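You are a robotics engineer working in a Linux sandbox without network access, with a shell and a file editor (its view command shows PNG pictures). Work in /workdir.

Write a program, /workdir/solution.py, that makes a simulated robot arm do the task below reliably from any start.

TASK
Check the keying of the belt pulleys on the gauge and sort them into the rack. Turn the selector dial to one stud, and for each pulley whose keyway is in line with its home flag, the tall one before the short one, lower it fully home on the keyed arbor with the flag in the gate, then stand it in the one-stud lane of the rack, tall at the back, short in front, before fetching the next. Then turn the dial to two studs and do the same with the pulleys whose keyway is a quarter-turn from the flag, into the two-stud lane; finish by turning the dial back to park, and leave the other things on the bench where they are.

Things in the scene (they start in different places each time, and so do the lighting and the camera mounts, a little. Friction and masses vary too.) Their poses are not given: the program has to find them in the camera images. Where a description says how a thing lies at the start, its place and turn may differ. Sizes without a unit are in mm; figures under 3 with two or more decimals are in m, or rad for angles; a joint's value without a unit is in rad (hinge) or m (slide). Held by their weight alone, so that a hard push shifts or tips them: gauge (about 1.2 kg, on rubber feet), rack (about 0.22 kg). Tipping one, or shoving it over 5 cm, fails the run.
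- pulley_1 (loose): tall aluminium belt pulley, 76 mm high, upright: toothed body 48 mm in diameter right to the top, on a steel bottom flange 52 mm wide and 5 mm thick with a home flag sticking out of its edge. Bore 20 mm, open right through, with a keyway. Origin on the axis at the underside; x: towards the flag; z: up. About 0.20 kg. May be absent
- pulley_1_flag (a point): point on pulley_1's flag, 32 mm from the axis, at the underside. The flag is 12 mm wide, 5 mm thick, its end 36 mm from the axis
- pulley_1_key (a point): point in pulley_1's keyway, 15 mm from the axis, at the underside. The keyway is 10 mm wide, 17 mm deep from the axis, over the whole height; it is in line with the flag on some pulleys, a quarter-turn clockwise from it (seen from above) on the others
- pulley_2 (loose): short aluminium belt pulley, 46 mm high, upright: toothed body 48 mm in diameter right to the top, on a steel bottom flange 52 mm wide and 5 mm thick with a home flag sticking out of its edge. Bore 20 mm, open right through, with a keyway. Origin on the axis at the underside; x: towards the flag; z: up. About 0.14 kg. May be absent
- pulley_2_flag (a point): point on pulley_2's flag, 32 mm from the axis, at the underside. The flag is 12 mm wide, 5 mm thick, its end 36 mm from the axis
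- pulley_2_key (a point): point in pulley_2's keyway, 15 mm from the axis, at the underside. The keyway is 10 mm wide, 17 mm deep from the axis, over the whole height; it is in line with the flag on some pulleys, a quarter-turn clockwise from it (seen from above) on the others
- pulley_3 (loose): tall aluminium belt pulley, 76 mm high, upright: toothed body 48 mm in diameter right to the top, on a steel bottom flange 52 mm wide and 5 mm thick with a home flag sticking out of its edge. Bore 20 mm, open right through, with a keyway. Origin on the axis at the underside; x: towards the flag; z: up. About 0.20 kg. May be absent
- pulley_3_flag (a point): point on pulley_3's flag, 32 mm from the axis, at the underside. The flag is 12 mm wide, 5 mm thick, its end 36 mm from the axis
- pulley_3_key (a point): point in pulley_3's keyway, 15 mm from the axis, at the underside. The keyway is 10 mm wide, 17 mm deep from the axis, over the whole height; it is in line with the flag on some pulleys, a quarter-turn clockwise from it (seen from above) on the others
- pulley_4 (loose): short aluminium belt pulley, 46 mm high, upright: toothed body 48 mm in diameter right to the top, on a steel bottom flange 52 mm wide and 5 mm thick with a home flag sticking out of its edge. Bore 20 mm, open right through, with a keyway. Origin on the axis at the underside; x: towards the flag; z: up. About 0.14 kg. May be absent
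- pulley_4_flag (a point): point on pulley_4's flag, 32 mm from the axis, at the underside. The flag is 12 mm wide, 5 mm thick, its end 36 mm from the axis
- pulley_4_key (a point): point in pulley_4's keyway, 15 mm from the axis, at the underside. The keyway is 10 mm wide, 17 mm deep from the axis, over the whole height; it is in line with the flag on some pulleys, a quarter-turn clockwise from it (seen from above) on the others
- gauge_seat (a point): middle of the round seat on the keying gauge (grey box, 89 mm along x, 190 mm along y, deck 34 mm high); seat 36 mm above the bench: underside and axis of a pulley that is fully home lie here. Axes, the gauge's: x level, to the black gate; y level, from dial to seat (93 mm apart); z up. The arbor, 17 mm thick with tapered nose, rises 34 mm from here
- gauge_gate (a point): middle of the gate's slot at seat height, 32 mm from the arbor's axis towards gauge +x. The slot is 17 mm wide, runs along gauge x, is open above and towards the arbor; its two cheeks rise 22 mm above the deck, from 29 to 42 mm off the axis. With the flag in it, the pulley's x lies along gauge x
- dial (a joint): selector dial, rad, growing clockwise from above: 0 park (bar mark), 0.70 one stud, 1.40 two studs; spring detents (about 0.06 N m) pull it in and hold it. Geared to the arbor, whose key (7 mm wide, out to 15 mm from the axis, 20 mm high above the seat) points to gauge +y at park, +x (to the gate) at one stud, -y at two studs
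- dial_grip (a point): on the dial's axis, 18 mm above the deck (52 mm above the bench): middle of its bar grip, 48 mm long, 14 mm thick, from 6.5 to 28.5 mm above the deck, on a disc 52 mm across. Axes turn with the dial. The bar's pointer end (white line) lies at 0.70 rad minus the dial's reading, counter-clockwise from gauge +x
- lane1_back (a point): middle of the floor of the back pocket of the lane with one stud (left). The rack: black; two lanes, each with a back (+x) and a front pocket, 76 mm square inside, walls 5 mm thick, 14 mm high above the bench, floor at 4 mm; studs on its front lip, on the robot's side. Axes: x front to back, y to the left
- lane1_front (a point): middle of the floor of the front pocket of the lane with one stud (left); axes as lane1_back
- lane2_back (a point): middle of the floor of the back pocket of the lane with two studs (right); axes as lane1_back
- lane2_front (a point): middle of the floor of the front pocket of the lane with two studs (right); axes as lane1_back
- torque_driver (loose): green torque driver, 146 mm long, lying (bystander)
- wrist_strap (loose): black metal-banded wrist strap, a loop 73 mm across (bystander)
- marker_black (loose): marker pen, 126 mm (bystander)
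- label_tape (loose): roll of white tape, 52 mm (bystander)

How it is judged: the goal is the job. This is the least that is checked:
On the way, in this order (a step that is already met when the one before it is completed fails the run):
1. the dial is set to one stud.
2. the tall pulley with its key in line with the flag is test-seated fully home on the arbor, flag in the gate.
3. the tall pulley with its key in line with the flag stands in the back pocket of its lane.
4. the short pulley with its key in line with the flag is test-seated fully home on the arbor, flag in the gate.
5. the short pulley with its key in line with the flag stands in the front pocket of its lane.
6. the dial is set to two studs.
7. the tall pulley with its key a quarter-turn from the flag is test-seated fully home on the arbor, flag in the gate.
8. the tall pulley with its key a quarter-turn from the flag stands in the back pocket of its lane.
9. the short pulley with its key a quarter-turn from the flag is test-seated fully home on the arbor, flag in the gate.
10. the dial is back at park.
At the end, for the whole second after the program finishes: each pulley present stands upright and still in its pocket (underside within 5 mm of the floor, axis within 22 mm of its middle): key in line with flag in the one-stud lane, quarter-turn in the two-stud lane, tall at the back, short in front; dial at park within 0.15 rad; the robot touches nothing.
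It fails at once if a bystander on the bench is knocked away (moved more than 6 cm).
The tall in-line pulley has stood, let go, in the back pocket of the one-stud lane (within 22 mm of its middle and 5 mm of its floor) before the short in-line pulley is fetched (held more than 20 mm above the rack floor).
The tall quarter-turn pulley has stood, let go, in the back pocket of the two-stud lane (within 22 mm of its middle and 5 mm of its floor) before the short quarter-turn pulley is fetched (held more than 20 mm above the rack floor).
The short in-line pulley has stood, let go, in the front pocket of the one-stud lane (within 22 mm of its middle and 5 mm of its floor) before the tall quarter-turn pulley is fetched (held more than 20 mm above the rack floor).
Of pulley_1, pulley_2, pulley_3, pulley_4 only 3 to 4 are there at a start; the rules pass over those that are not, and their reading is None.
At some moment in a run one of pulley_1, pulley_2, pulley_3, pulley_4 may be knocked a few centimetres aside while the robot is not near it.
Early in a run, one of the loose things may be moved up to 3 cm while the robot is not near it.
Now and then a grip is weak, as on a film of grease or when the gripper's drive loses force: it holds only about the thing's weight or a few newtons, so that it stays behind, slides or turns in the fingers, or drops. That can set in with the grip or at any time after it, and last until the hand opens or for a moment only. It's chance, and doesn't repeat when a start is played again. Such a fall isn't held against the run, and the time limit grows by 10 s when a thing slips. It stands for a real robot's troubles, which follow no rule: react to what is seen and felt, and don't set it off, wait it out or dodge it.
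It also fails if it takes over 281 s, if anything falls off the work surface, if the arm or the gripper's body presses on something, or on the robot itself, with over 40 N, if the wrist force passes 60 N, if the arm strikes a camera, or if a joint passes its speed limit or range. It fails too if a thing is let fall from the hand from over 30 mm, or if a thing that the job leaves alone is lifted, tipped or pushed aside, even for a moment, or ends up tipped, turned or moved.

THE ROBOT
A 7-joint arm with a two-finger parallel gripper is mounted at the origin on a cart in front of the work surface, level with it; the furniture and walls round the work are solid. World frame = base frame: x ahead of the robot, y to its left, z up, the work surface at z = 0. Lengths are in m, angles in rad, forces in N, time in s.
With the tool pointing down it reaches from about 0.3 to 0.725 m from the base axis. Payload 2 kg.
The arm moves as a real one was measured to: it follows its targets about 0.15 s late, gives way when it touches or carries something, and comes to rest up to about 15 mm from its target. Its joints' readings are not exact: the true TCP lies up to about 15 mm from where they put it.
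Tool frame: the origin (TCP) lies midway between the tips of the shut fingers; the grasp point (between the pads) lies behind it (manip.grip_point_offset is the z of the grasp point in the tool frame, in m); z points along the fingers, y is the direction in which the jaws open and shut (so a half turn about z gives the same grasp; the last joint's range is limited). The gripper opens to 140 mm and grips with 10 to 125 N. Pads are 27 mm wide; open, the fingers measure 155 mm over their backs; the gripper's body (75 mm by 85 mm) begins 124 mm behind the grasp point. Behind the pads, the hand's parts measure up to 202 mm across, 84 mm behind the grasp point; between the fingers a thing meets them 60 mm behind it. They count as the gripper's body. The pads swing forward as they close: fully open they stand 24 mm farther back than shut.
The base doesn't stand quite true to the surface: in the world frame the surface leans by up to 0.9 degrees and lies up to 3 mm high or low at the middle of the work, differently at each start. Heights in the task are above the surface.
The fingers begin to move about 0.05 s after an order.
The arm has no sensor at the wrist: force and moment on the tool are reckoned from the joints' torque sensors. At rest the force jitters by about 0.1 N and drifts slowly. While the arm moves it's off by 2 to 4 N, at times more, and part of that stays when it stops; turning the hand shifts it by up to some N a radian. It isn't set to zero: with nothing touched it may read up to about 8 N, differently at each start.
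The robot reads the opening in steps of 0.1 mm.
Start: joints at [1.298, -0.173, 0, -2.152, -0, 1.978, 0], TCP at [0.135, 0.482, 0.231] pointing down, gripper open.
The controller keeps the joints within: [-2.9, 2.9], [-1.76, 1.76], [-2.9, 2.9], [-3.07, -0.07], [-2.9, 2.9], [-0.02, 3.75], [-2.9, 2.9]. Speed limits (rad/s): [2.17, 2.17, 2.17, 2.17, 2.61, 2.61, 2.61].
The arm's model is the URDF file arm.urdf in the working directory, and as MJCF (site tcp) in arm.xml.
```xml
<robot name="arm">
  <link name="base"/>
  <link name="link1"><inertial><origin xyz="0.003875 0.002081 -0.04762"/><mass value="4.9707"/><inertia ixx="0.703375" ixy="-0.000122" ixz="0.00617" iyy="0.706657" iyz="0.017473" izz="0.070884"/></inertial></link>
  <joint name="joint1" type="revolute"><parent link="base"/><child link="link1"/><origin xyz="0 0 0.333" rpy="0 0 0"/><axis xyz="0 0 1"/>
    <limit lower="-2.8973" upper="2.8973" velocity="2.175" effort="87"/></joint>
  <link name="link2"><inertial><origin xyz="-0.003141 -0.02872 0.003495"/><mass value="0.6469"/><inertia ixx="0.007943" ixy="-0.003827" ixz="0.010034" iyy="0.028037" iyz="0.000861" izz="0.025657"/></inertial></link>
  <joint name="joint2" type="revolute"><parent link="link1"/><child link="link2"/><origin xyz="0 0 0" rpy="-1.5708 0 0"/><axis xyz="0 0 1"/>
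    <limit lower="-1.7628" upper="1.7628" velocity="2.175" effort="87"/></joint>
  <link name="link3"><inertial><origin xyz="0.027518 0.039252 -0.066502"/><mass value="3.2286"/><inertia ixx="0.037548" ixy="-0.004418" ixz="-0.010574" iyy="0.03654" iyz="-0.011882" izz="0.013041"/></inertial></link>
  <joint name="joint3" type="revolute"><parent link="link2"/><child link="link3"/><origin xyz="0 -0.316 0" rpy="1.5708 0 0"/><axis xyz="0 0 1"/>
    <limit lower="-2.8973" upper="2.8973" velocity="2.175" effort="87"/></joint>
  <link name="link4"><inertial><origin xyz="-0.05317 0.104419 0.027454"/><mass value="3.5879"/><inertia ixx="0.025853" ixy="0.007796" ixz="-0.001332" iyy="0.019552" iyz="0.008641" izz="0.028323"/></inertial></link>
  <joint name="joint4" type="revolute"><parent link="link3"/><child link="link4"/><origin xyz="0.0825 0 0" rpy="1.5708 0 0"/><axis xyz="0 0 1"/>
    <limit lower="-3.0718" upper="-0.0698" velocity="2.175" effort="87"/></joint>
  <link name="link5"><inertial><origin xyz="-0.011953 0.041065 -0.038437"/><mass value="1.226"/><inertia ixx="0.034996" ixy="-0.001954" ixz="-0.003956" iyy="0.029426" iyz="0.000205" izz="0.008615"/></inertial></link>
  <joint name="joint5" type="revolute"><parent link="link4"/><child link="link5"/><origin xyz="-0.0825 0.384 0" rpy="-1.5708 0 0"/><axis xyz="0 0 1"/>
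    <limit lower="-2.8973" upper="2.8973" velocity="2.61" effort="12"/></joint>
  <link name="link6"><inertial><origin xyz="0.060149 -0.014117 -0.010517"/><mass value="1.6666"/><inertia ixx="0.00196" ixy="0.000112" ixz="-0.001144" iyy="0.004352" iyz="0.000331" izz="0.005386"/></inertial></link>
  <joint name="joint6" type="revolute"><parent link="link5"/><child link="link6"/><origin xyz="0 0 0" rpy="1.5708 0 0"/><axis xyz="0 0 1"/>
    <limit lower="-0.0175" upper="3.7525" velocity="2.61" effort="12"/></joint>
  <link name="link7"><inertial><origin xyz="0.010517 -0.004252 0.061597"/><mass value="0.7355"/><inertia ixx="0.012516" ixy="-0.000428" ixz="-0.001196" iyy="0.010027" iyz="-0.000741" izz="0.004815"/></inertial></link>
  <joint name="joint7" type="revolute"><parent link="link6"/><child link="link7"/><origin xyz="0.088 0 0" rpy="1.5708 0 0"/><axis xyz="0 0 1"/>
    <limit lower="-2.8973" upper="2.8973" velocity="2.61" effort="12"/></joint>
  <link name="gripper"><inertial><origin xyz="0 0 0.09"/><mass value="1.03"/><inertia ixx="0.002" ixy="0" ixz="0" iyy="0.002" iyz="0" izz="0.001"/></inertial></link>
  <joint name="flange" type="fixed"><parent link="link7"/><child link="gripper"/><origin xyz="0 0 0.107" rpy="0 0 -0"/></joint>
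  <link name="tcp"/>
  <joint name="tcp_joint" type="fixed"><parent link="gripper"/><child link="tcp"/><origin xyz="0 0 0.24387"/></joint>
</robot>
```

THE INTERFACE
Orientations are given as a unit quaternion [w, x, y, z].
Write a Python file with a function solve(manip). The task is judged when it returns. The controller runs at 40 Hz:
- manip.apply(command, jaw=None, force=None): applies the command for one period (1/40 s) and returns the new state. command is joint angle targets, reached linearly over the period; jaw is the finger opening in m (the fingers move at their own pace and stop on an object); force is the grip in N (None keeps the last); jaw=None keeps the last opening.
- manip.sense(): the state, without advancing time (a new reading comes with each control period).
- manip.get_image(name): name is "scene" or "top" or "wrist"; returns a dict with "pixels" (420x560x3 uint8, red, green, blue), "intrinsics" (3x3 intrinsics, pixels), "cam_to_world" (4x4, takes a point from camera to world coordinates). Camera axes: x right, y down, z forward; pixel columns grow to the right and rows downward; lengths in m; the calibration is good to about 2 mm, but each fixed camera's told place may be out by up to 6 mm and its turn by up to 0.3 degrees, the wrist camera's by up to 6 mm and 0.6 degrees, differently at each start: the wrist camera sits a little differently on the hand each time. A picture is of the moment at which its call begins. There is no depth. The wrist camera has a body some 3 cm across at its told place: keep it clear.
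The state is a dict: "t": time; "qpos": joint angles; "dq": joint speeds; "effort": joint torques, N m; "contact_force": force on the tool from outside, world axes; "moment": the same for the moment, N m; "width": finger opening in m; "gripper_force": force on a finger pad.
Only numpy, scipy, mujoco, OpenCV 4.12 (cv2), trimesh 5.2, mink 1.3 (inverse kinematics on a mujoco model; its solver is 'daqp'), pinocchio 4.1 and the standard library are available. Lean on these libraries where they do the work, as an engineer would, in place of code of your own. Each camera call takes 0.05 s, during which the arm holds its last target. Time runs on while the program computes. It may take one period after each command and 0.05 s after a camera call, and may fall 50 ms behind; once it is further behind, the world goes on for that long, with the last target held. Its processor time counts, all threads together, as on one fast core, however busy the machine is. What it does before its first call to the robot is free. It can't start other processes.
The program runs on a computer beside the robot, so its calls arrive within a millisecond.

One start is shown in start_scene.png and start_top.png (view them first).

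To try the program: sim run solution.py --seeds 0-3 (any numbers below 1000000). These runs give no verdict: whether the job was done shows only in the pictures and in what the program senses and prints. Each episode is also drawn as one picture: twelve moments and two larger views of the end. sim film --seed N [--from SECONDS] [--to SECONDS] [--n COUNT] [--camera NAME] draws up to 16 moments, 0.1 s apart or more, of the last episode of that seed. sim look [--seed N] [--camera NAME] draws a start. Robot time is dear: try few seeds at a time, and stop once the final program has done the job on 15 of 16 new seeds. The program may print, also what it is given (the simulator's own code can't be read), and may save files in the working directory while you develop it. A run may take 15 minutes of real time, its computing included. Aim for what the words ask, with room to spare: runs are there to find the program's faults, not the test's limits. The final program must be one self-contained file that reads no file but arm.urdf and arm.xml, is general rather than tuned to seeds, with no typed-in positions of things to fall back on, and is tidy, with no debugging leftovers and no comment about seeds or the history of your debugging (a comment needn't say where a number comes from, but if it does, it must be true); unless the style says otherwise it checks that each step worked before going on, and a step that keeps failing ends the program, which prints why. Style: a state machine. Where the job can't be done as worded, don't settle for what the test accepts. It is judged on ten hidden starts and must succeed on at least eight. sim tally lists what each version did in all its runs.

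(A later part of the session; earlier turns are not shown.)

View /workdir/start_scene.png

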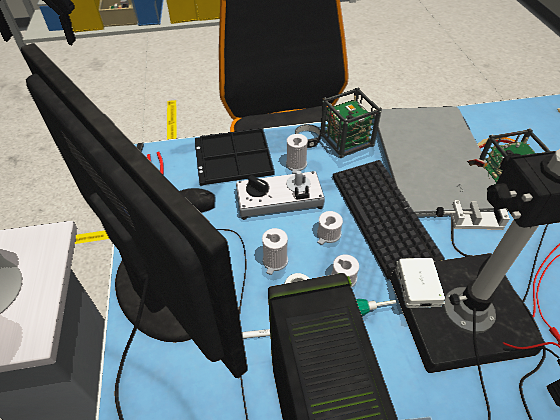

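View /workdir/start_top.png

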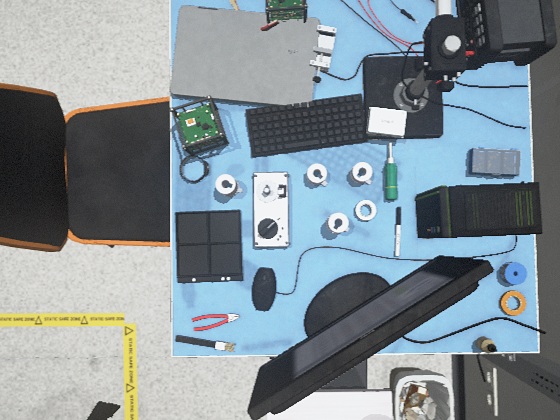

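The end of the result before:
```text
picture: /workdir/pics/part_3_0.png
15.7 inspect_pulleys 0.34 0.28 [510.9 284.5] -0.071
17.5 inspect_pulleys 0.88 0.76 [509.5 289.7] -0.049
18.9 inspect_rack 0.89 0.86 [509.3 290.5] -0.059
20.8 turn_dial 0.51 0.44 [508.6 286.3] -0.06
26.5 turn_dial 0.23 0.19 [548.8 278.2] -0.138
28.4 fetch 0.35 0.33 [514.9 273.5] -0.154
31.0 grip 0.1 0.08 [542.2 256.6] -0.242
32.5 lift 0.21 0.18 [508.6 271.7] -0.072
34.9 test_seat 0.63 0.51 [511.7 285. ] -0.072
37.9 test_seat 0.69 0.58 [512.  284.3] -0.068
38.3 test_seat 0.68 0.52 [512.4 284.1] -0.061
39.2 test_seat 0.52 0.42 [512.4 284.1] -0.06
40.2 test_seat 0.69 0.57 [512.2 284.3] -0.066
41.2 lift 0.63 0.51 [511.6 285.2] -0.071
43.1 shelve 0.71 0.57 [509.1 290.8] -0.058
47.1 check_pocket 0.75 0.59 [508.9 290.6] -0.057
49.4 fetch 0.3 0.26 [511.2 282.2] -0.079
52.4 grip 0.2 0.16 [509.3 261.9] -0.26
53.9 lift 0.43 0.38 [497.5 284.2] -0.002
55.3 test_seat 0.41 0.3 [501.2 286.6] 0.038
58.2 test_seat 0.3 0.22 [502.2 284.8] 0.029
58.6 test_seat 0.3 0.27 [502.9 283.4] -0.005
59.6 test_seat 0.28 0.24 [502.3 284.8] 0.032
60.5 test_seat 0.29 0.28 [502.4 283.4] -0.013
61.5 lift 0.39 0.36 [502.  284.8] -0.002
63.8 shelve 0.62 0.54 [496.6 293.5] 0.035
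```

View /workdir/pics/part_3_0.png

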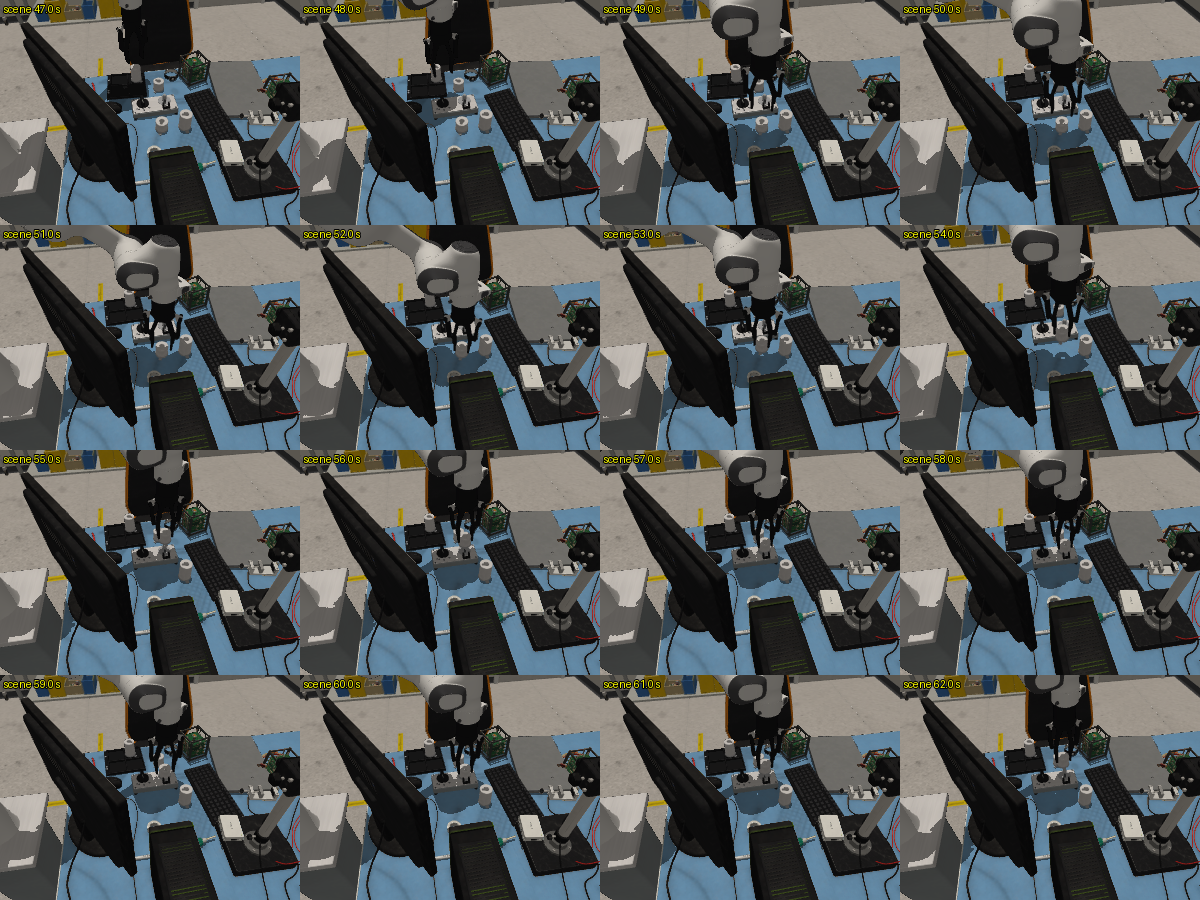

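```bash
cd /workdir; python - <<'E'
s=open('part_geo.py').read()
a=s.index("def fit_pulley(");b=s.index("def kind_scores")
s=s[:a]+'''def fit_pulley(view, pulley, guess, spread):
    """(agreement, pose) of a pulley of known kind, from its top face, flange and flag."""
    outline = pulley.top
    if guess[2, 3] < DECK_Z / 2:  # on the grey gauge, flange and flag have no clear edge
        foot = in_sight(np.concatenate([FLAG, FLANGE]), pulley.height, view.eye_in(guess))
        outline = np.concatenate([outline, foot])
    return view.refine(view.metal, outline, guess, spread)


def best_top(view, pulley, poses):
    """(support, pose) of the one of `poses` that best fits the pulley's top face."""
    scores = [view.support(view.metal, moved(T, pulley.top), 4).mean() for T in poses]
    return max(scores), poses[np.argmax(scores)]


'''+s[b:]
open('part_geo.py','w').write(s)

s=open('part_arm.py').read()
a=s.index("    def press(");b=s.index("    def ease_off")
s=s[:a]+'''    def press(self, z, lead, wiggle=0.0):
        """Lower to contact, expected at `z`, and push about 1 N per mm of `lead`."""
        yaw, speed, heights = self.yaw, 0.0, deque([self.tool()[2, 3]], maxlen=40 if wiggle else 10)
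        for i in range(round(6 / DT)):
            heights.append(self.tool()[2, 3])
            speed = min(speed + 0.4 * DT, np.clip(1.5 * (heights[-1] - z), 0.03, 0.08))
            expected_lag = self.DELAY * max(heights[-2] - heights[-1], 0)
            goal = max(self.position[2] - speed * DT, heights[-1] - expected_lag - lead,
                       z - lead - 4 * MM)
            turn = wiggle * np.sin(2 * np.pi * i * DT) * (heights[-1] > z + 12 * MM)
            self.goto(np.r_[self.position[:2], goal],
                      self.yaw + np.clip(yaw + turn - self.yaw, -0.02, 0.02), touching=True)
            if len(heights) == heights.maxlen and heights[0] - heights[-1] < 0.3 * MM:
                break

'''+s[b:]
open('part_arm.py','w').write(s)
E
cat > part_job.py <<'E'


# ---------------------------------------------------------------------- job

HOVER_Z = 115 * MM    # of the TCP, with an empty hand
CARRY_Z = 95 * MM     # of a carried pulley's underside
GRIP_DEPTH = 26 * MM  # of the TCP below a pulley's top; the fingertips end 3 mm short of it
PULLEY_JAW, DIAL_JAW = 64 * MM, 36 * MM
PULLEY_GRIP, DIAL_GRIP = 40.0, 20.0
MAX_TRIES = 4


@dataclass(eq=False)
class Pulley:
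    height: float
    quarter: bool         # the keyway is a quarter-turn from the flag
    pose: np.ndarray      # where it was last seen or set down
    origin: np.ndarray    # a free place for it on the bench: the one it was taken from
    askew: bool = False   # it may not be standing squarely
    tested: bool = False
    racked: bool = False

    def __post_init__(self):
        self.top = top_outline(self.height, self.quarter)

    def __str__(self):
        size = "tall" if self.height == TALL else "short"
        return f"{size} {'quarter-turn' if self.quarter else 'in-line'} pulley"


class Job:
    """The state machine: each state is a method that returns the next state.

    map_bench > calibrate > inspect_pulleys > plan, and from plan one of
        turn_dial > plan
        fetch > grip > lift > test_seat > lift > shelve > check_pocket > plan
        check_rack > end
    A state that fails goes to recover, and on to put_back or search where needed.
    """

    def __init__(self, manip):
        self.manip, self.arm = manip, Arm(manip)
        self.gauge = self.rack = None  # poses
        self.dial = None               # its setting, once checked
        self.candidates, self.pulleys = [], []
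        self.pulley = None             # the one being worked on
        self.in_hand = None            # its pose in the tool frame
        self.slipped = False           # it has moved in the fingers since the grip
        self.failed = None             # the state that failed last

    def run(self):
        state, failures = self.map_bench, Counter()
        while state is not None:
            try:
                state = state()
            except StepFailed as failure:
                failures[state, self.pulley] += 1
                if failures[state, self.pulley] == MAX_TRIES:
                    self.report(f"giving up, as {state.__name__} keeps failing: {failure}")
                    return
                self.report(f"{state.__name__} failed: {failure}")
                self.failed, state = state, self.recover

    def report(self, message):
        print(f"{self.arm.state['t']:6.1f} s  {message}")

    def hover(self, over, yaw, z=HOVER_Z):
        """Go above a place with an empty hand and take a picture."""
        if self.arm.position[2] < HOVER_Z - MM:
            self.arm.move_z(HOVER_Z)
        self.arm.move(np.r_[over[:2], z], yaw)
        return self.arm.look()

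    # ---- getting to know the bench

    def map_bench(self):
        image = self.manip.get_image("top")
        view = View(image, image["cam_to_world"])
        centre, reach = (0.5, 0.0), 0.45  # all that the arm can reach in front of it
        score, self.gauge = view.search(view.metal, DECK, centre, reach, np.arange(63) / 10)[0]
        if score < 0.7:
            raise StepFailed("the gauge is not to be seen")
        score, self.rack = view.search(view.grey, RACK, centre, reach, np.arange(-9, 10) / 12)[0]
        if score < 0.6:
            raise StepFailed("the rack is not to be seen")

        self.candidates = []
        height = (TALL + SHORT) / 2
        ring = ring_outline(height)
        for score, place in view.search(view.metal, ring, centre, reach, count=8):
            if score > 0.7:
                fit, place = view.refine(view.metal, ring, place, [3 * MM, 3 * MM, 0, 0, 0, 0])
                keyway, flag = turn_scores(view, place, height)
                DBG("cand", score, fit, keyway.max(), place[:2, 3])
                if fit + keyway.max() > 1.3:  # the roll of tape has a wider bore and no keyway
                    self.candidates.append((place, kind_scores(keyway, flag)))
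        if len(self.candidates) < 3:
            raise StepFailed("fewer than three pulleys are to be seen")
        return self.calibrate

    def calibrate(self):
        sightings, gauge = [], self.gauge
        middle = transform(gauge, [0, DIAL_Y / 2, 0])
        bearing = np.arctan2(middle[1], middle[0])
        for turn, ahead, z in ((-1.2, 0.0, 0.21), (-0.2, 0.04, HOVER_Z), (2.0, 0.03, HOVER_Z),
                               (1.3, 0.12, 0.15), (1.3, -0.02, 0.17)):
            yaw = bearing + turn
            view = self.hover(middle + ahead * heading(yaw), yaw, z)
            gauge = fit_deck(view, gauge, z_spread=10 * MM)[1]
            points, pixels = match_gauge_dots(view, gauge, 6)
            DBG("dots", len(points))
            if len(points) >= 4:
                sightings.append((view, points, pixels))
        if len(sightings) < 3:
            raise StepFailed("the gauge's screws and studs are not to be seen")
        self.gauge = self.arm.calibrate(sightings, gauge)
        self.arm.jaw = PULLEY_JAW
        return self.inspect_pulleys

    def inspect_pulleys(self):
        """Tell each pulley's height and keying from above it."""
        kinds = [(height, quarter) for quarter in (False, True) for height in (TALL, SHORT)]
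        seen = []
        for place, overhead in sorted(self.candidates, key=lambda candidate: candidate[0][1, 3]):
            view = self.hover(place[:3, 3], TURNS[overhead.max(0).argmax()] + np.pi)
            others = [other for other, _ in self.candidates if other is not place]
            evidence = {}
            for height in (TALL, SHORT):
                fit, top = max(fit_ring(view, height, place[:2, 3], 60 * MM, count=2),
                               key=lambda m: m[0] - any(gap(m[1], o) < 30 * MM for o in others))
                for quarter, scores in enumerate(kind_scores(*turn_scores(view, top, height))):
                    evidence[height, bool(quarter)] = (
                        2 * fit + scores.max() + overhead[quarter].max() / 2,
                        pose(top[:3, 3], TURNS[scores.argmax()]))
            DBG("kinds", *[evidence[kind][0] for kind in kinds])
            if max(score for score, _ in evidence.values()) > 2.7:
                seen.append(evidence)
        if not 3 <= len(seen) <= 4:
            raise StepFailed(f"{len(seen)} pulleys were made out, not three or four")
        best = max(permutations(kinds, len(seen)),
                   key=lambda choice: sum(e[kind][0] for e, kind in zip(seen, choice)))
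        found = {kind: Pulley(*kind, e[kind][1], e[kind][1]) for e, kind in zip(seen, best)}
        self.pulleys = [found[kind] for kind in kinds if kind in found]
        return self.plan

    def track_gauge(self, view):
        gauge = track_gauge(view, self.gauge)
        if gauge is None:
            raise StepFailed("the gauge's screws and studs are not to be seen")
        DBG("gauge", (gauge - self.gauge)[:3, 3] * 1e3, len(match_gauge_dots(view, gauge, 2)[0]))
        self.gauge = gauge

    def track_rack(self, view):
        """Measure the rack and its pulleys again: a knock on one of them drags it along."""
        yaws = yaw_of(self.rack) + np.arange(-9, 10) * 0.03
        rack = view.search(view.grey, RACK, self.rack[:2, 3], 50 * MM, yaws)[0][1]
        rack = view.refine(view.grey, RACK, rack, [3 * MM, 3 * MM, 0, 0, 0, 0.03])[1]
        DBG("rack", view.support(view.grey, moved(rack, RACK), 8).mean(), (rack - self.rack)[:2, 3] * 1e3, yaw_of(rack))
        if view.support(view.grey, moved(rack, RACK), 8).mean() < 0.38:
            raise StepFailed("the rack is not to be seen")
        shift, self.rack = rack @ np.linalg.inv(self.rack), rack
        unseen = []
        for pulley in self.pulleys:
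            if pulley.racked:
                pulley.pose = shift @ pulley.pose
                place = self.locate(view, pulley, 50 * MM, RACK_FLOOR_Z)
                if place is None:
                    unseen.append(pulley)
                else:
                    pulley.pose = place
                    pulley.racked = self.in_pocket(pulley)
        return unseen

    def locate(self, view, pulley, reach, z, squarely=True):
        """The pose of this very pulley, standing at height `z` near its last place, or None."""
        others = [other.pose for other in self.pulleys if other is not pulley]
        matches = []
        for fit, place in fit_ring(view, pulley.height, pulley.pose[:2, 3], reach, z, count=3):
            if fit < 0.45 or any(gap(place, other) < 15 * MM for other in others):
                continue
            scores = kind_scores(*turn_scores(view, place, pulley.height))
            own = scores[int(pulley.quarter)]
            if own.max() > max(0.6, scores.max() - 0.25):
                place = pose(place[:3, 3], TURNS[own.argmax()])
                if squarely:
                    fit, place = fit_pulley(view, pulley, place,
                                            [2 * MM, 2 * MM, 0.5 * MM, 0, 0, 0.06])
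                DBG("locate", str(pulley), fit, own.max(), scores.max(), gap(place, pulley.pose) * 1e3)
                if fit > 0.55:
                    matches.append((fit, place))
        return max(matches, key=lambda match: match[0])[1] if matches else None

    def locate_on_arbor(self, view, pulley):
        """The pulley's pose if it is on the arbor, at home or caught on the key, or None."""
        support, place = best_top(view, pulley, [self.gauge @ pose([0, 0, z], turn)
                                                 for z in (SEAT_Z, KEY_Z) for turn in TURNS])
        DBG("arbor", support, place[2, 3])
        if support < 0.35:
            return None
        return fit_pulley(view, pulley, place, [MM, MM, 0.5 * MM, 0, 0, 0.06])[1]

    # ---- the order of work

    def plan(self):
        self.pulley = next((pulley for pulley in self.pulleys if not pulley.racked), None)
        if self.pulley is None:
            return self.check_rack if self.dial == PARK else self.turn_dial
        if not self.pulley.tested and self.dial != self.dial_wanted():
            return self.turn_dial
        return self.fetch

    def dial_wanted(self):
        if self.pulley is None:
            return PARK
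        return TWO_STUDS if self.pulley.quarter else ONE_STUD

    # ---- the dial

    def turn_dial(self):
        arm, wanted = self.arm, self.dial_wanted()

        def axis():
            return transform(self.gauge, [0, DIAL_Y, 0])

        def along_bar(reading):
            return yaw_of(self.gauge) + ONE_STUD - reading + np.pi

        def read(expected):
            view = self.hover(axis(), along_bar(expected))
            self.track_gauge(view)
            reading = read_dial(view, self.gauge)
            if reading is None:
                raise StepFailed("the dial's line is not to be seen")
            return reading

        expected, self.dial = self.dial or PARK, None
        arm.jaw = DIAL_JAW
        reading = read(expected)
        if abs(reading - wanted) > 0.08:
            arm.move(axis() + [0, 0, BAR_Z + 15 * MM], along_bar(reading))
            arm.settle()
            arm.move_z(DECK_Z + 15 * MM, speed=0.08, slack=6 * MM)
            if not 11 * MM < arm.set_jaw(0.0, DIAL_GRIP) < 18 * MM:
                raise StepFailed("the fingers did not close on the dial's bar")
            arm.move(arm.position, along_bar(wanted), turn_speed=1.0, touching=True)
            arm.wait(0.2, touching=True)
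            arm.set_jaw(DIAL_JAW)
            reading = read(wanted)
        if abs(reading - wanted) > 0.08:
            raise StepFailed(f"the dial reads {reading:.2f}, not {wanted:.2f}")
        self.dial = wanted
        self.report(f"dial set to {wanted:.2f} (reads {reading:.2f})")
        return self.plan

    # ---- taking a pulley

    def fetch(self):
        """Find the pulley afresh, as it may have been knocked, and put the fingers round it."""
        arm, pulley = self.arm, self.pulley
        arm.jaw = PULLEY_JAW
        for _ in range(3):
            last = pulley.pose
            view = self.hover(last[:3, 3], yaw_of(last) + np.pi,
                              max(HOVER_Z, last[2, 3] + pulley.height + 25 * MM))
            if gap(last, self.gauge) < 10 * MM:
                place = self.locate_on_arbor(view, pulley)
            else:
                place = self.locate(view, pulley, 70 * MM, last[2, 3], squarely=not pulley.askew)
            if place is None:
                raise Lost(f"the {pulley} is not where it was")
            pulley.pose = place
            if gap(place, last) < 12 * MM and abs(wrap(yaw_of(place) - yaw_of(last))) < 0.4:
                break
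        if gap(place, pulley.origin) < 70 * MM and abs(place[2, 3]) < 2 * MM and not pulley.askew:
            pulley.origin = place

        top = place[2, 3] + pulley.height
        grasp = np.r_[place[:2, 3], top - GRIP_DEPTH]
        arm.move(np.r_[place[:2, 3], max(top, TALL) + 14 * MM], self.grasp_yaw(view, grasp))
        arm.settle()
        arm.move(grasp, speed=0.09, slack=6 * MM)
        arm.settle()
        return self.grip

    def finger_room(self, tcp, yaw):
        """The gap between the open fingers and the other pulleys, counted up to 15 mm."""
        room = 15 * MM
        for other in self.pulleys:
            overlap = other.pose[2, 3] + other.height + 5 * MM - tcp[2]
            if other is not self.pulley and overlap > 0:
                half_size = [18 * MM, PULLEY_JAW / 2 + 8 * MM + 0.3 * overlap]
                where = transform(np.linalg.inv(pose(tcp, yaw)), other.pose[:3, 3])[:2]
                room = min(room, np.linalg.norm(np.maximum(abs(where) - half_size, 0)) - BODY_R)
        return room

    def grasp_yaw(self, view, tcp):
        """Camera on the flag's side, turned as needed for the fingers to find bare bench."""
        side = np.linspace(31 * MM, 50 * MM, 8)
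        x, y = np.meshgrid(np.linspace(-17 * MM, 17 * MM, 9), np.r_[-side, side])
        bench, merits = np.float32(view.bench), {}
        for skew in np.arange(-3, 4) * 0.3:
            yaw = yaw_of(self.pulley.pose) + np.pi + skew
            if self.arm.can_turn(tcp, yaw):
                footprint = view.project(transform(pose(tcp, yaw), np.dstack([x, y, 0 * x])))
                merits[yaw] = (view.sample(bench, footprint).mean() - 0.2 * skew ** 2
                               + self.finger_room(tcp, yaw) / (30 * MM))
        DBG("grasp", np.array(list(merits.values())))
        return max(merits, key=merits.get)

    def grip(self):
        arm, pulley = self.arm, self.pulley
        if abs(arm.set_jaw(0.0, PULLEY_GRIP) - 2 * BODY_R) > 4 * MM:
            raise StepFailed(f"the fingers did not close on the {pulley}")
        fit, place = fit_pulley(arm.look(), pulley, pulley.pose,
                                [1.5 * MM, 1.5 * MM, 0.3 * MM, 0.004, 0.004, 0.04])
        DBG("gripfit", fit, (place - pulley.pose)[:3, 3] * 1e3)
        pulley.pose = place
        self.in_hand, self.slipped = np.linalg.inv(arm.tool()) @ pulley.pose, False
        arm.load = 2.0 if pulley.height == TALL else 1.4
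        return self.lift

    def held(self):
        return self.arm.tool() @ self.in_hand

    def tcp_for(self, position, flag_yaw):
        """The hand's (position, yaw) that brings the held pulley to the given place."""
        in_level_hand = hand_pose([0, 0, 0], 0) @ self.in_hand
        yaw = flag_yaw - yaw_of(in_level_hand)
        return position - transform(pose([0, 0, 0], yaw), in_level_hand[:3, 3]), yaw

    def tcp_height_for(self, z):
        return z + self.in_hand[2, 3]

    def check_grip(self):
        """Take a picture and see whether the pulley has slid in the fingers."""
        view, held = self.arm.look(), self.held()
        slides = np.arange(-24, 25) * MM
        support, place = best_top(view, self.pulley, [held @ pose([0, 0, s]) for s in slides])
        slide = (place - held)[2, 3]
        DBG("grip", support, slide * 1e3, self.arm.state["gripper_force"])
        if support < 0.25:
            raise StepFailed(f"the {self.pulley} sits crooked in the fingers")
        if abs(slide) > 3.5 * MM:
            self.report(f"the {self.pulley} has slid {slide / MM:+.0f} mm in the fingers")
            self.in_hand, self.slipped = np.linalg.inv(self.arm.tool()) @ place, True
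        return view

    def lift(self):
        self.arm.move_z(self.tcp_height_for(max(CARRY_Z, self.held()[2, 3] + 20 * MM)),
                        speed=0.15, slack=12 * MM)
        self.check_grip()
        if self.slipped or self.pulley.askew:
            return self.put_back
        return self.shelve if self.pulley.tested else self.test_seat

    def lower(self, z, lead, wiggle=0.0):
        """Lower the held pulley onto a support at `z`; returns how far above it it stopped."""
        self.arm.press(self.tcp_height_for(z), lead, wiggle)
        self.check_grip()
        DBG("lower", (self.held()[2, 3] - z) * 1e3)
        return self.held()[2, 3] - z

    def let_go(self, z):
        held = self.held()
        self.pulley.pose = pose(np.r_[held[:2, 3], z], yaw_of(held))
        self.arm.ease_off()
        self.arm.load = 0.0
        self.arm.set_jaw(PULLEY_JAW)

    # ---- the test on the gauge

    def test_seat(self):
        arm, pulley = self.arm, self.pulley

        def over_arbor(z):
            return self.tcp_for(transform(self.gauge, [0, 0, z]), yaw_of(self.gauge))

        arm.move(*over_arbor(CARRY_Z), speed=0.25)
        self.track_gauge(self.check_grip())
        arm.move(*over_arbor(ARBOR_Z + 8 * MM), slack=8 * MM)
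        arm.settle()
        short_by = self.lower(SEAT_Z, lead=8 * MM)
        if short_by > 4.5 * MM:
            short_by = self.lower(SEAT_Z, lead=6 * MM, wiggle=0.1)
        DBG("seat", (np.linalg.inv(self.gauge) @ self.held())[:3, 3] * 1e3, wrap(yaw_of(self.held()) - yaw_of(self.gauge)), tilt_of(self.held()))
        if short_by > 4.5 * MM:
            self.dial = None
            raise StepFailed(f"the {pulley} stops {short_by / MM:.0f} mm short of the seat")
        arm.wait(0.6, touching=True)
        pulley.tested, pulley.pose = True, self.gauge @ pose([0, 0, SEAT_Z])
        self.report(f"{pulley} seated fully home")
        if self.slipped:
            self.let_go(SEAT_Z)
            return self.fetch
        arm.ease_off()
        return self.lift

    # ---- the rack

    def pocket(self, pulley):
        return transform(self.rack, [POCKET_OFFSET * (1 if pulley.height == TALL else -1),
                                     POCKET_OFFSET * (-1 if pulley.quarter else 1), RACK_FLOOR_Z])

    def in_pocket(self, pulley):
        return gap(pulley.pose, pose(self.pocket(pulley))) < 19 * MM

    def pocket_placement(self):
        """Place and flag angle that keep the pulley off the walls, the fingers off the others."""
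        options = []
        for turn in np.arange(-12, 13) * 0.13:
            flag_yaw = yaw_of(self.held()) + turn
            flag = transform(pose([0, 0, 0], flag_yaw - yaw_of(self.rack)), FLAG[:, 0])
            middle = (np.maximum(flag.max(0), FLANGE_R) + np.minimum(flag.min(0), -FLANGE_R)) / 2
            place = self.pocket(self.pulley) - self.rack[:3, :2] @ middle[:2]
            tcp, yaw = self.tcp_for(place, flag_yaw)
            if self.arm.can_turn(tcp, yaw) and abs(wrap(self.arm.yaw) + turn) < 2 * np.pi:
                options.append((self.finger_room(tcp, yaw) - 3 * MM * abs(turn), place, flag_yaw))
        DBG("room", max(options, key=lambda option: option[0])[0] * 1e3)
        return max(options, key=lambda option: option[0])[1:]

    def shelve(self):
        arm, pulley = self.arm, self.pulley
        outward = self.pocket(pulley) - self.rack[:3, 3]
        outward = np.arctan2(outward[1], outward[0])  # with this yaw the camera is over the rack
        yaw = outward + np.clip(wrap(arm.yaw - outward), -0.9, 0.9)
        arm.move(np.r_[self.pocket(pulley)[:2], arm.position[2]], yaw, speed=0.25)
        self.track_rack(self.check_grip())
        if not all(other.racked for other in self.pulleys[:self.pulleys.index(pulley)]):
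            raise StepFailed("a pulley has been knocked out of its pocket")

        place, flag_yaw = self.pocket_placement()
        arm.move(*self.tcp_for(np.r_[place[:2], CARRY_Z], flag_yaw))
        short_by = self.lower(RACK_FLOOR_Z, lead=5 * MM)
        if short_by > 7 * MM:
            raise StepFailed(f"the {pulley} stops {short_by / MM:.0f} mm above the pocket's floor")
        self.let_go(RACK_FLOOR_Z)
        return self.check_pocket

    def check_pocket(self):
        pulley = self.pulley
        view = self.hover(self.arm.position, self.arm.yaw)
        place = self.locate(view, pulley, 30 * MM, RACK_FLOOR_Z)
        if place is None:
            raise Lost(f"the {pulley} does not stand in its pocket")
        pulley.pose = place
        if not self.in_pocket(pulley):
            raise StepFailed(f"the {pulley} is not in its pocket")
        pulley.racked = True
        self.report(f"{pulley} stands in its pocket")
        return self.plan

    def check_rack(self):
        yaw = self.arm.yaw
        unseen = self.track_rack(self.hover(self.rack[:3, 3] + 0.05 * heading(yaw), yaw, 0.14))
        for pulley in unseen:
            pulley.racked = False
        if not all(pulley.racked for pulley in self.pulleys):
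            raise StepFailed("a pulley no longer stands in its pocket")
        DBG("final", *[gap(p.pose, pose(self.pocket(p))) * 1e3 for p in self.pulleys])
        self.report(f"done: {len(self.pulleys)} pulleys tested and racked, dial at park")
        return None

    # ---- recovery

    def recover(self):
        arm = self.arm
        arm.ease_off()
        if arm.load:
            return self.put_back
        arm.set_jaw(max(arm.state["width"], DIAL_JAW if self.failed == self.turn_dial else PULLEY_JAW))
        arm.move_z(max(HOVER_Z, arm.position[2]))
        if isinstance(self.failure, Lost):
            return self.search
        return self.plan if self.pulleys else self.failed

    def put_back(self):
        """Stand the pulley where it last stood, or else on the bench, to take it afresh."""
        arm, pulley = self.arm, self.pulley
        spot = pulley.pose
        if pulley.askew or gap(self.held(), spot) > 6 * MM or self.failed == self.put_back:
            spot = pulley.origin
            arm.move_z(self.tcp_height_for(CARRY_Z + 10 * MM), speed=0.15)
            arm.move(*self.tcp_for(np.r_[spot[:2, 3], CARRY_Z + 10 * MM], yaw_of(spot)), speed=0.25)
        arm.press(self.tcp_height_for(spot[2, 3]), lead=5 * MM)
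        if self.held()[2, 3] - spot[2, 3] > 25 * MM:
            raise StepFailed(f"there is no room to put the {pulley} down")
        self.let_go(spot[2, 3])
        pulley.askew = False
        return self.plan

    def search(self):
        """Look for a lost pulley on the arbor, the bench, the rack and the gauge's deck."""
        pulley = self.pulley
        near = self.arm.position
        pulley.pose = pose(near)
        for turn in (0.0, 1.5, -1.5):
            view = self.hover(near, yaw_of(self.gauge) + np.pi / 2 + turn + 0.7, 0.19)
            for place, askew in self.sightings(view, pulley):
                if place is not None:
                    pulley.pose, pulley.askew = place, askew
                    self.report(f"found the {pulley} again")
                    return self.plan
        raise Lost(f"the {pulley} is not to be seen standing; it may have fallen over")

    def sightings(self, view, pulley):
        yield self.locate(view, pulley, 0.15, 0.0), False
        yield self.locate_on_arbor(view, pulley), False
        for z in (RACK_WALL_Z / 2, DECK_Z):
            yield self.locate(view, pulley, 0.15, z, squarely=False), True


def solve(manip):
    Job(manip).run()
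E
python - <<'E'
s=open('part_job.py').read()
s=s.replace("self.failed, state = state, self.recover","self.failed, self.failure, state = state, failure, self.recover")
s=s.replace("self.failed = None             # the state that failed last","self.failed = self.failure = None  # the state that failed last, and how")
s=s.replace(" and abs(wrap(self.arm.yaw) + turn) < 2 * np.pi","")
open('part_job.py','w').write(s)
s=open('part_arm.py').read()
s=s.replace('''class Dropped(StepFailed):
    """The pulley left the hand."""''','''class Lost(StepFailed):
    """The pulley has left the hand, or is not where it should be."""''').replace("raise Dropped","raise Lost")
open('part_arm.py','w').write(s)
s=open('part_geo.py').read()
s=s.replace("from collections import deque","from collections import Counter, deque")
s=s.replace("DECK_Z, SEAT_Z, ARBOR_Z, BAR_Z = 34 * MM, 36 * MM, 70 * MM, 62.5 * MM","DECK_Z, SEAT_Z, KEY_Z, ARBOR_Z, BAR_Z = 34 * MM, 36 * MM, 56 * MM, 70 * MM, 62.5 * MM")
a=s.index("def fit_rack");b=s.index("def read_dial");s=s[:a]+s[b:]
s=s.replace("def tilt_of","def heading(yaw):\n    return np.array([np.cos(yaw), np.sin(yaw), 0.0])\n\n\ndef tilt_of")
open('part_geo.py','w').write(s)
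s=open('part_dbg.py').read()
s+='''
def DBG(*a):
    print("         ", *[x if isinstance(x, (str, int)) else np.round(np.float64(x), 2) for x in a])
'''
open('part_dbg.py','w').write(s)
E
cat > mk.sh <<'E'
cat part_geo.py part_arm.py part_job.py | grep -v '^ *DBG(' > solution.py; cat part_geo.py part_arm.py part_job.py part_dbg.py > dev.py
E
sh mk.sh; python t5.py | tail -2;  time sim run dev.py --seeds 0-2
```

```text
1.32 0.1 [0.53 0.49 2.84] [0.4  0.07 0.27] 0.6
[0.41 0.28 1.22] [ 0.5   0.3  -0.01]
seed 0: ran (133.78 s, 2.53 s of it while the program computed)
  peaks (forces smoothed over 0.04 s; joint_speed as a share of its limit): {'wrist_N': 15.72, 'joint_speed': 0.72}
  printed:
              cand 0.94 0.53 0.56 [ 0.57 -0.08]
              cand 0.93 0.85 0.84 [0.65 0.26]
              cand 0.93 0.71 0.82 [0.62 0.03]
              cand 0.92 0.84 0.78 [0.72 0.02]
              cand 0.92 0.87 0.83 [ 0.7  -0.09]
              dots 7
              dots 6
              dots 7
              dots 7
              dots 7
              kinds 3.84 1.74 3.09 1.73
              kinds 3.02 1.6 4.0 1.72
              kinds 1.73 4.01 1.46 2.97
              kinds 1.69 2.88 2.14 3.99
              gauge [ 0.13 -0.   -0.01] 7
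              gauge [-0.02  0.07  0.19] 6
      26.5 s  dial set to 0.70 (reads 0.70)
              locate tall in-line pulley 0.92 1.56 1.56 0.08
              grasp [1.27 1.36 1.45 1.42 1.42 1.37 1.28]
              gripfit 0.91 [0.07 0.55 0.3 ]
              grip 0.83 0.0 39.77
              grip 0.76 0.0 39.78
              gauge [-0.17  0.05 -0.11] 6
              grip 0.74 2.0 40.53
              lower 1.45
              seat [ 0.27  0.72 37.38] -0.0 0.01
      37.6 s  tall in-line pulley seated fully home
              grip 0.77 0.0 39.9
              grip 0.81 -1.0 39.9
              rack 0.72 [-3.01  1.35] -0.04
              room 15.0
              grip 0.81 -1.0 40.54
              lower 1.42
              locate tall in-line pulley 0.91 1.48 1.48 0.76
      45.4 s  tall in-line pulley stands in its pocket
              locate short in-line pulley 0.92 1.66 1.66 0.35
              grasp [1.31 1.42 1.48 1.26 1.33 1.18 1.28]
              gripfit 0.9 [ 0.12  0.57 -0.06]
              grip 0.79 -1.0 39.73
              grip 0.68 1.0 39.72
              gauge [ 0.01 -0.1  -0.04] 6
              grip 0.78 0.0 41.1
              lower -0.73
              seat [ 0.14 -0.53 35.24] 0.0 0.02
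      57.2 s  short in-line pulley seated fully home
              grip 0.64 3.0 40.01
              grip 0.74 -1.0 40.02
              rack 0.72 [-12.28   2.72] 0.06
              locate tall in-line pulley 0.67 1.46 1.46 13.7
              room 12.66
              grip 0.79 0.0 40.57
              lower -0.85
              locate short in-line pulley 0.9 1.51 1.51 0.88
      66.6 s  short in-line pulley stands in its pocket
              gauge [0.24 0.18 0.12] 6
              gauge [-0.01 -0.05 -0.08] 6
      74.3 s  dial set to 1.40 (reads 1.39)
              locate tall quarter-turn pulley 0.92 1.64 1.64 0.34
              grasp [1.28 1.36 1.43 1.42 1.4  1.35 1.27]
              gripfit 0.88 [-0.12  0.66  0.08]
              grip 0.71 -6.0 46.48
      80.0 s  the tall quarter-turn pulley has slid -6 mm in the fingers
              locate tall quarter-turn pulley 0.89 1.61 1.61 1.68
              grasp [1.28 1.38 1.4  1.41 1.41 1.38]
              gripfit 0.84 [-0.32  0.29  0.05]
              grip 0.68 0.0 39.88
              grip 0.82 0.0 39.82
              gauge [-0.31 -0.11 -0.07] 6
              grip 0.82 0.0 40.6
              lower 1.6
              seat [ 0.4   0.65 37.59] -0.0 0.02
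      93.5 s  tall quarter-turn pulley seated fully home
              grip 0.81 0.0 39.82
              grip 0.71 0.0 39.8
              rack 0.71 [ 0.69 -0.58] 0.06
              locate tall in-line pulley 0.89 1.64 1.64 0.68
              locate short in-line pulley 0.89 1.7 1.7 0.16
              room 14.84
              grip 0.79 0.0 40.45
              lower 1.48
              locate tall quarter-turn pulley 0.87 1.51 1.51 0.76
     101.5 s  tall quarter-turn pulley stands in its pocket
              locate short quarter-turn pulley 0.9 1.6 1.6 0.34
              locate short quarter-turn pulley 0.53 0.65 0.65 64.62
              grasp [1.3  1.42 1.48 1.5  1.48 1.42 1.3 ]
              gripfit 0.89 [ 0.13  0.59 -0.11]
              grip 0.84 -1.0 39.8
              grip 0.76 1.0 39.81
              gauge [-0.02  0.1  -0.02] 6
              grip 0.85 0.0 40.48
              lower 1.09
              seat [ 0.35  0.6  37.11] 0.0 0.02
     111.9 s  short quarter-turn pulley seated fully home
              grip 0.76 1.0 39.8
              grip 0.82 0.0 39.81
              rack 0.47 [-1.11 -0.19] 0.06
              locate tall in-line pulley 0.87 1.66 1.66 1.64
              locate short in-line pulley 0.93 1.67 1.67 1.72
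              locate tall quarter-turn pulley 0.94 1.57 1.57 2.08
              room 12.66
              grip 0.79 0.0 40.37
              lower 0.86
              locate short quarter-turn pulley 0.91 1.36 1.36 0.72
     121.0 s  short quarter-turn pulley stands in its pocket
              gauge [ 0.38  0.23 -0.11] 6
              gauge [-0.14 -0.23  0.04] 7
     130.2 s  dial set to 0.00 (reads 0.03)
              rack 0.68 [0.54 0.74] 0.06
              locate tall in-line pulley 0.84 1.65 1.65 1.09
              locate short in-line pulley 0.91 1.34 1.34 0.79
              locate tall quarter-turn pulley 0.88 1.75 1.75 1.03
              locate short quarter-turn pulley 0.88 1.4 1.4 0.63
              locate short quarter-turn pulley 0.43 0.68 0.68 34.58
              final 13.19 3.99 7.61 2.82
     131.9 s  done: 4 pulleys tested and racked, dial at park
    saved d/r_53235.pk offsets [ -3.  14.   7.   2.  26.   1. -22.] tilt [ 2.9 -5.7]
seed 1: ran (127.64 s, 2.67 s of it while the program computed)
  peaks (forces smoothed over 0.04 s; joint_speed as a share of its limit): {'wrist_N': 13.28, 'joint_speed': 0.78}
  printed:
              cand 0.94 0.54 0.55 [ 0.59 -0.09]
              cand 0.93 0.9 0.83 [ 0.7  -0.07]
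              cand 0.92 0.94 0.84 [0.7  0.03]
              cand 0.92 0.91 0.83 [ 0.58 -0.01]
              cand 0.91 0.91 0.87 [0.64 0.3 ]
              dots 7
              dots 6
              dots 7
              dots 6
              dots 7
              kinds 3.94 1.81 3.09 1.61
              kinds 3.03 1.77 4.14 2.07
              kinds 1.97 2.9 2.3 3.98
              kinds 1.91 4.11 1.64 2.94
              gauge [-0.05 -0.06  0.27] 7
              gauge [-0.08 -0.11  0.05] 6
      27.6 s  dial set to 0.70 (reads 0.69)
              locate tall in-line pulley 0.88 1.7 1.7 0.18
              grasp [1.26 1.31 1.37 1.38 1.44 1.33]
              gripfit 0.94 [-0.18  0.9   0.51]
              grip 0.88 -1.0 39.82
              grip 0.93 0.0 39.81
              gauge [0.58 0.09 0.21] 6
              grip 0.91 -1.0 40.64
              lower 2.11
              seat [-0.08  0.87 37.57] 0.0 0.02
      38.4 s  tall in-line pulley seated fully home
              grip 0.92 -1.0 39.89
              grip 0.62 -5.0 39.83
      41.7 s  the tall in-line pulley has slid -5 mm in the fingers
              rack 0.76 [ 5.62 -6.11] -0.01
              room 15.0
              grip 0.69 1.0 40.25
              lower -1.82
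              locate tall in-line pulley 0.8 1.72 1.72 1.38
      46.6 s  tall in-line pulley stands in its pocket
              locate short in-line pulley 0.88 1.76 1.76 0.03
              grasp [1.29 1.39 1.46 1.49 1.46 1.39 1.28]
              gripfit 0.9 [-0.36  1.05  0.76]
              grip 0.91 0.0 40.08
              grip 0.91 0.0 40.07
              gauge [-0.23  0.05  0.04] 6
              grip 0.92 0.0 40.77
              lower 1.28
              seat [-0.12  0.6  36.71] 0.0 0.04
      57.0 s  short in-line pulley seated fully home
              grip 0.91 0.0 40.05
              grip 0.64 -4.0 40.03
      60.6 s  the short in-line pulley has slid -4 mm in the fingers
              rack 0.68 [-0.52 -0.11] -0.01
              locate tall in-line pulley 0.8 1.75 1.75 0.07
              room 12.66
              grip 0.93 4.0 40.84
      64.4 s  the short in-line pulley has slid +4 mm in the fingers
              lower 1.9
              locate short in-line pulley 0.86 1.74 1.74 1.44
      66.6 s  short in-line pulley stands in its pocket
              gauge [-0.25 -0.16 -0.21] 6
              gauge [-0.14 -0.01 -0.14] 6
      74.2 s  dial set to 1.40 (reads 1.36)
              locate tall quarter-turn pulley 0.72 1.51 1.51 69.11
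              locate tall quarter-turn pulley 0.84 1.67 1.67 0.77
              grasp [0.93 1.1  1.32 1.36 1.39 1.29 1.09]
              gripfit 0.87 [0.04 0.95 0.78]
              grip 0.83 -1.0 39.73
              grip 0.92 0.0 39.75
              gauge [0.41 0.13 0.09] 6
              grip 0.92 0.0 40.41
              lower 1.17
              seat [ 0.18  0.66 36.86] -0.0 0.02
      85.3 s  tall quarter-turn pulley seated fully home
              grip 0.92 0.0 39.79
              grip 0.9 0.0 39.79
              rack 0.65 [ 0.5  -0.14] -0.01
              locate tall in-line pulley 0.84 1.56 1.56 0.38
              locate short in-line pulley 0.92 1.61 1.61 0.97
              room 13.05
              grip 0.89 1.0 40.37
              lower 1.38
              locate tall quarter-turn pulley 0.87 1.67 1.67 1.18
      94.5 s  tall quarter-turn pulley stands in its pocket
              locate short quarter-turn pulley 0.85 1.7 1.7 0.13
              grasp [1.3  1.42 1.48 1.5  1.48]
              gripfit 0.88 [-0.48  0.49  0.39]
              grip 0.89 -1.0 39.98
              grip 0.91 0.0 39.96
              gauge [-0.05 -0.01  0.21] 6
              grip 0.91 0.0 40.75
              lower 1.7
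              seat [ 0.32  0.77 37.18] 0.0 0.03
     105.8 s  short quarter-turn pulley seated fully home
              grip 0.91 0.0 39.98
              grip 0.9 -1.0 40.01
              rack 0.49 [-0.77 -0.47] -0.01
              locate tall in-line pulley 0.76 1.66 1.66 1.21
              locate short in-line pulley 0.85 1.74 1.74 1.45
              locate tall quarter-turn pulley 0.95 1.67 1.67 1.74
              room 12.66
              grip 0.92 0.0 40.56
              lower 1.59
              locate short quarter-turn pulley 0.9 1.65 1.65 1.59
     115.0 s  short quarter-turn pulley stands in its pocket
              gauge [-0.31 -0.12 -0.35] 6
              gauge [ 0.09 -0.02  0.05] 7
     124.1 s  dial set to 0.00 (reads 0.02)
              rack 0.67 [0.57 0.47] -0.01
              locate tall in-line pulley 0.87 1.73 1.73 1.01
              locate short in-line pulley 0.88 1.72 1.72 0.89
              locate tall quarter-turn pulley 0.95 1.76 1.76 1.0
              locate short quarter-turn pulley 0.92 1.66 1.66 0.62
              final 4.11 0.56 7.37 2.91
     125.8 s  done: 4 pulleys tested and racked, dial at park
    saved d/r_54880.pk offsets [ -4.  -4.  10.  -9.  25.   4. -18.] tilt [4.2 3.3]
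seed 2: ran (135.08 s, 2.61 s of it while the program computed)
  peaks (forces smoothed over 0.04 s; joint_speed as a share of its limit): {'wrist_N': 7.95, 'joint_speed': 0.73}
  printed:
              cand 0.93 0.93 0.81 [0.67 0.24]
              cand 0.93 0.86 0.84 [0.59 0.  ]
              cand 0.93 0.52 0.56 [ 0.6  -0.09]
              cand 0.93 0.91 0.78 [ 0.71 -0.06]
              cand 0.92 0.88 0.79 [0.68 0.03]
              dots 6
              dots 5
              dots 6
              dots 5
              dots 5
              kinds 3.19 1.72 4.12 1.84
              kinds 4.23 1.94 3.17 1.54
              kinds 1.59 4.15 1.42 3.18
              kinds 1.87 3.09 2.14 4.17
              gauge [-0.   -0.03 -0.05] 5
              gauge [ 0.11  0.01 -0.08] 4
      26.6 s  dial set to 0.70 (reads 0.70)
              locate tall in-line pulley 0.94 1.71 1.71 0.08
              grasp [1.27 1.37 1.43 1.43 1.43 1.33 1.23]
              gripfit 0.95 [ 0.29  0.59 -0.1 ]
              grip 0.91 -2.0 39.76
              grip 0.91 -1.0 39.76
              gauge [-0.09 -0.01  0.21] 5
              grip 0.94 0.0 40.43
              lower 0.87
              seat [ 0.08  1.07 36.79] -0.0 0.01
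      36.7 s  tall in-line pulley seated fully home
              grip 0.91 -2.0 39.88
              grip 0.86 -2.0 39.88
              rack 0.74 [-5.64  0.29] -0.03
              room 15.0
              grip 0.86 -1.0 40.44
              lower 1.03
              locate tall in-line pulley 0.93 1.72 1.72 0.61
      44.5 s  tall in-line pulley stands in its pocket
              locate short in-line pulley 0.92 1.74 1.74 0.04
              grasp [1.31 1.42 1.48 1.5  1.48 1.42]
              gripfit 0.9 [-0.23  0.45 -0.25]
              grip 0.88 -1.0 39.79
              grip 0.85 -2.0 39.79
              gauge [0.13 0.25 0.07] 5
              grip 0.95 0.0 40.47
              lower 1.09
              seat [ 0.21  0.71 36.94] -0.0 0.02
      55.9 s  short in-line pulley seated fully home
              grip 0.86 -2.0 39.77
              grip 0.83 -3.0 39.76
              rack 0.67 [-0.56  0.07] -0.04
              locate tall in-line pulley 0.91 1.69 1.69 0.36
              room 12.66
              grip 0.92 0.0 40.26
              lower 1.14
              locate short in-line pulley 0.94 1.63 1.63 0.28
      65.0 s  short in-line pulley stands in its pocket
              gauge [-0.08 -0.15 -0.17] 4
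              gauge [ 0.01  0.01 -0.11] 5
      72.7 s  dial set to 1.40 (reads 1.38)
              locate tall quarter-turn pulley 0.95 1.69 1.69 0.09
              grasp [1.28 1.37 1.44 1.42 1.44 1.36]
              gripfit 0.82 [ 0.16  0.16 -0.2 ]
      77.8 s  lift failed: the pulley slipped out of the hand
              locate tall quarter-turn pulley 0.96 1.62 1.62 1.3
      81.3 s  found the tall quarter-turn pulley again
              locate tall quarter-turn pulley 0.95 1.65 1.65 0.61
              grasp [1.29 1.38 1.46 1.45 1.43 1.37]
              gripfit 0.93 [-0.04  0.73 -0.37]
              grip 0.96 0.0 39.77
              grip 0.95 0.0 39.76
              gauge [-0.03  0.4  -0.03] 4
              grip 0.95 0.0 40.47
              lower 0.62
              seat [ 0.23  1.13 36.78] -0.0 0.01
      92.7 s  tall quarter-turn pulley seated fully home
              grip 0.95 -1.0 39.84
              grip 0.83 -3.0 39.83
              rack 0.64 [ 0.47 -0.06] -0.03
              locate tall in-line pulley 0.9 1.68 1.68 0.28
              locate tall in-line pulley 0.44 0.73 0.73 32.82
              locate short in-line pulley 0.95 1.57 1.57 0.32
              room 13.06
              grip 0.89 -2.0 40.4
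              lower 0.57
              locate tall quarter-turn pulley 0.88 1.64 1.64 1.11
     100.4 s  tall quarter-turn pulley stands in its pocket
              locate short quarter-turn pulley 0.84 0.81 0.83 41.41
              locate short quarter-turn pulley 0.94 1.66 1.66 0.25
              grasp [1.24 1.24 0.62 0.17 0.25 0.2  0.65]
              gripfit 0.91 [ 0.62  0.87 -0.48]
              grip 0.92 -1.0 39.86
              grip 0.89 -1.0 39.86
              gauge [ 0.01  0.16 -0.07] 4
              grip 0.89 -2.0 40.67
              lower 0.89
              seat [ 0.16  0.91 37.12] 0.0 0.02
     112.7 s  short quarter-turn pulley seated fully home
              grip 0.89 -1.0 39.86
              grip 0.88 -1.0 39.87
              rack 0.46 [-1.24 -0.17] -0.04
              locate tall in-line pulley 0.92 1.69 1.69 1.48
              locate short in-line pulley 0.94 1.56 1.56 1.6
              locate tall quarter-turn pulley 0.95 1.54 1.54 2.52
              room 12.66
              grip 0.92 1.0 40.43
              lower 0.76
              locate short quarter-turn pulley 0.94 1.74 1.74 1.02
              locate short quarter-turn pulley 0.41 0.62 0.62 33.81
     122.5 s  short quarter-turn pulley stands in its pocket
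              gauge [ 0.09 -0.74  0.04] 5
              gauge [-0.08 -0.21  0.17] 6
     131.7 s  dial set to 0.00 (reads 0.01)
              rack 0.67 [0.29 0.04] -0.03
              locate tall in-line pulley 0.9 1.7 1.7 0.59
              locate short in-line pulley 0.96 1.54 1.54 0.15
              locate tall quarter-turn pulley 0.93 1.7 1.7 0.67
              locate short quarter-turn pulley 0.91 1.59 1.59 0.6
              final 5.12 5.74 7.43 3.13
     133.3 s  done: 4 pulleys tested and racked, dial at park
    saved d/r_51435.pk offsets [ -3.  17.   7.  -2.  25.   3. -25.] tilt [ 4.2 -5.6]
seed 0 drawn, picture: /workdir/pics/film_11_0.png
seed 1 drawn, picture: /workdir/pics/film_11_1.png
seed 2 drawn, picture: /workdir/pics/film_11_2.png
3 run

real	4m26.156s
user	0m0.034s
sys	0m0.000s
```

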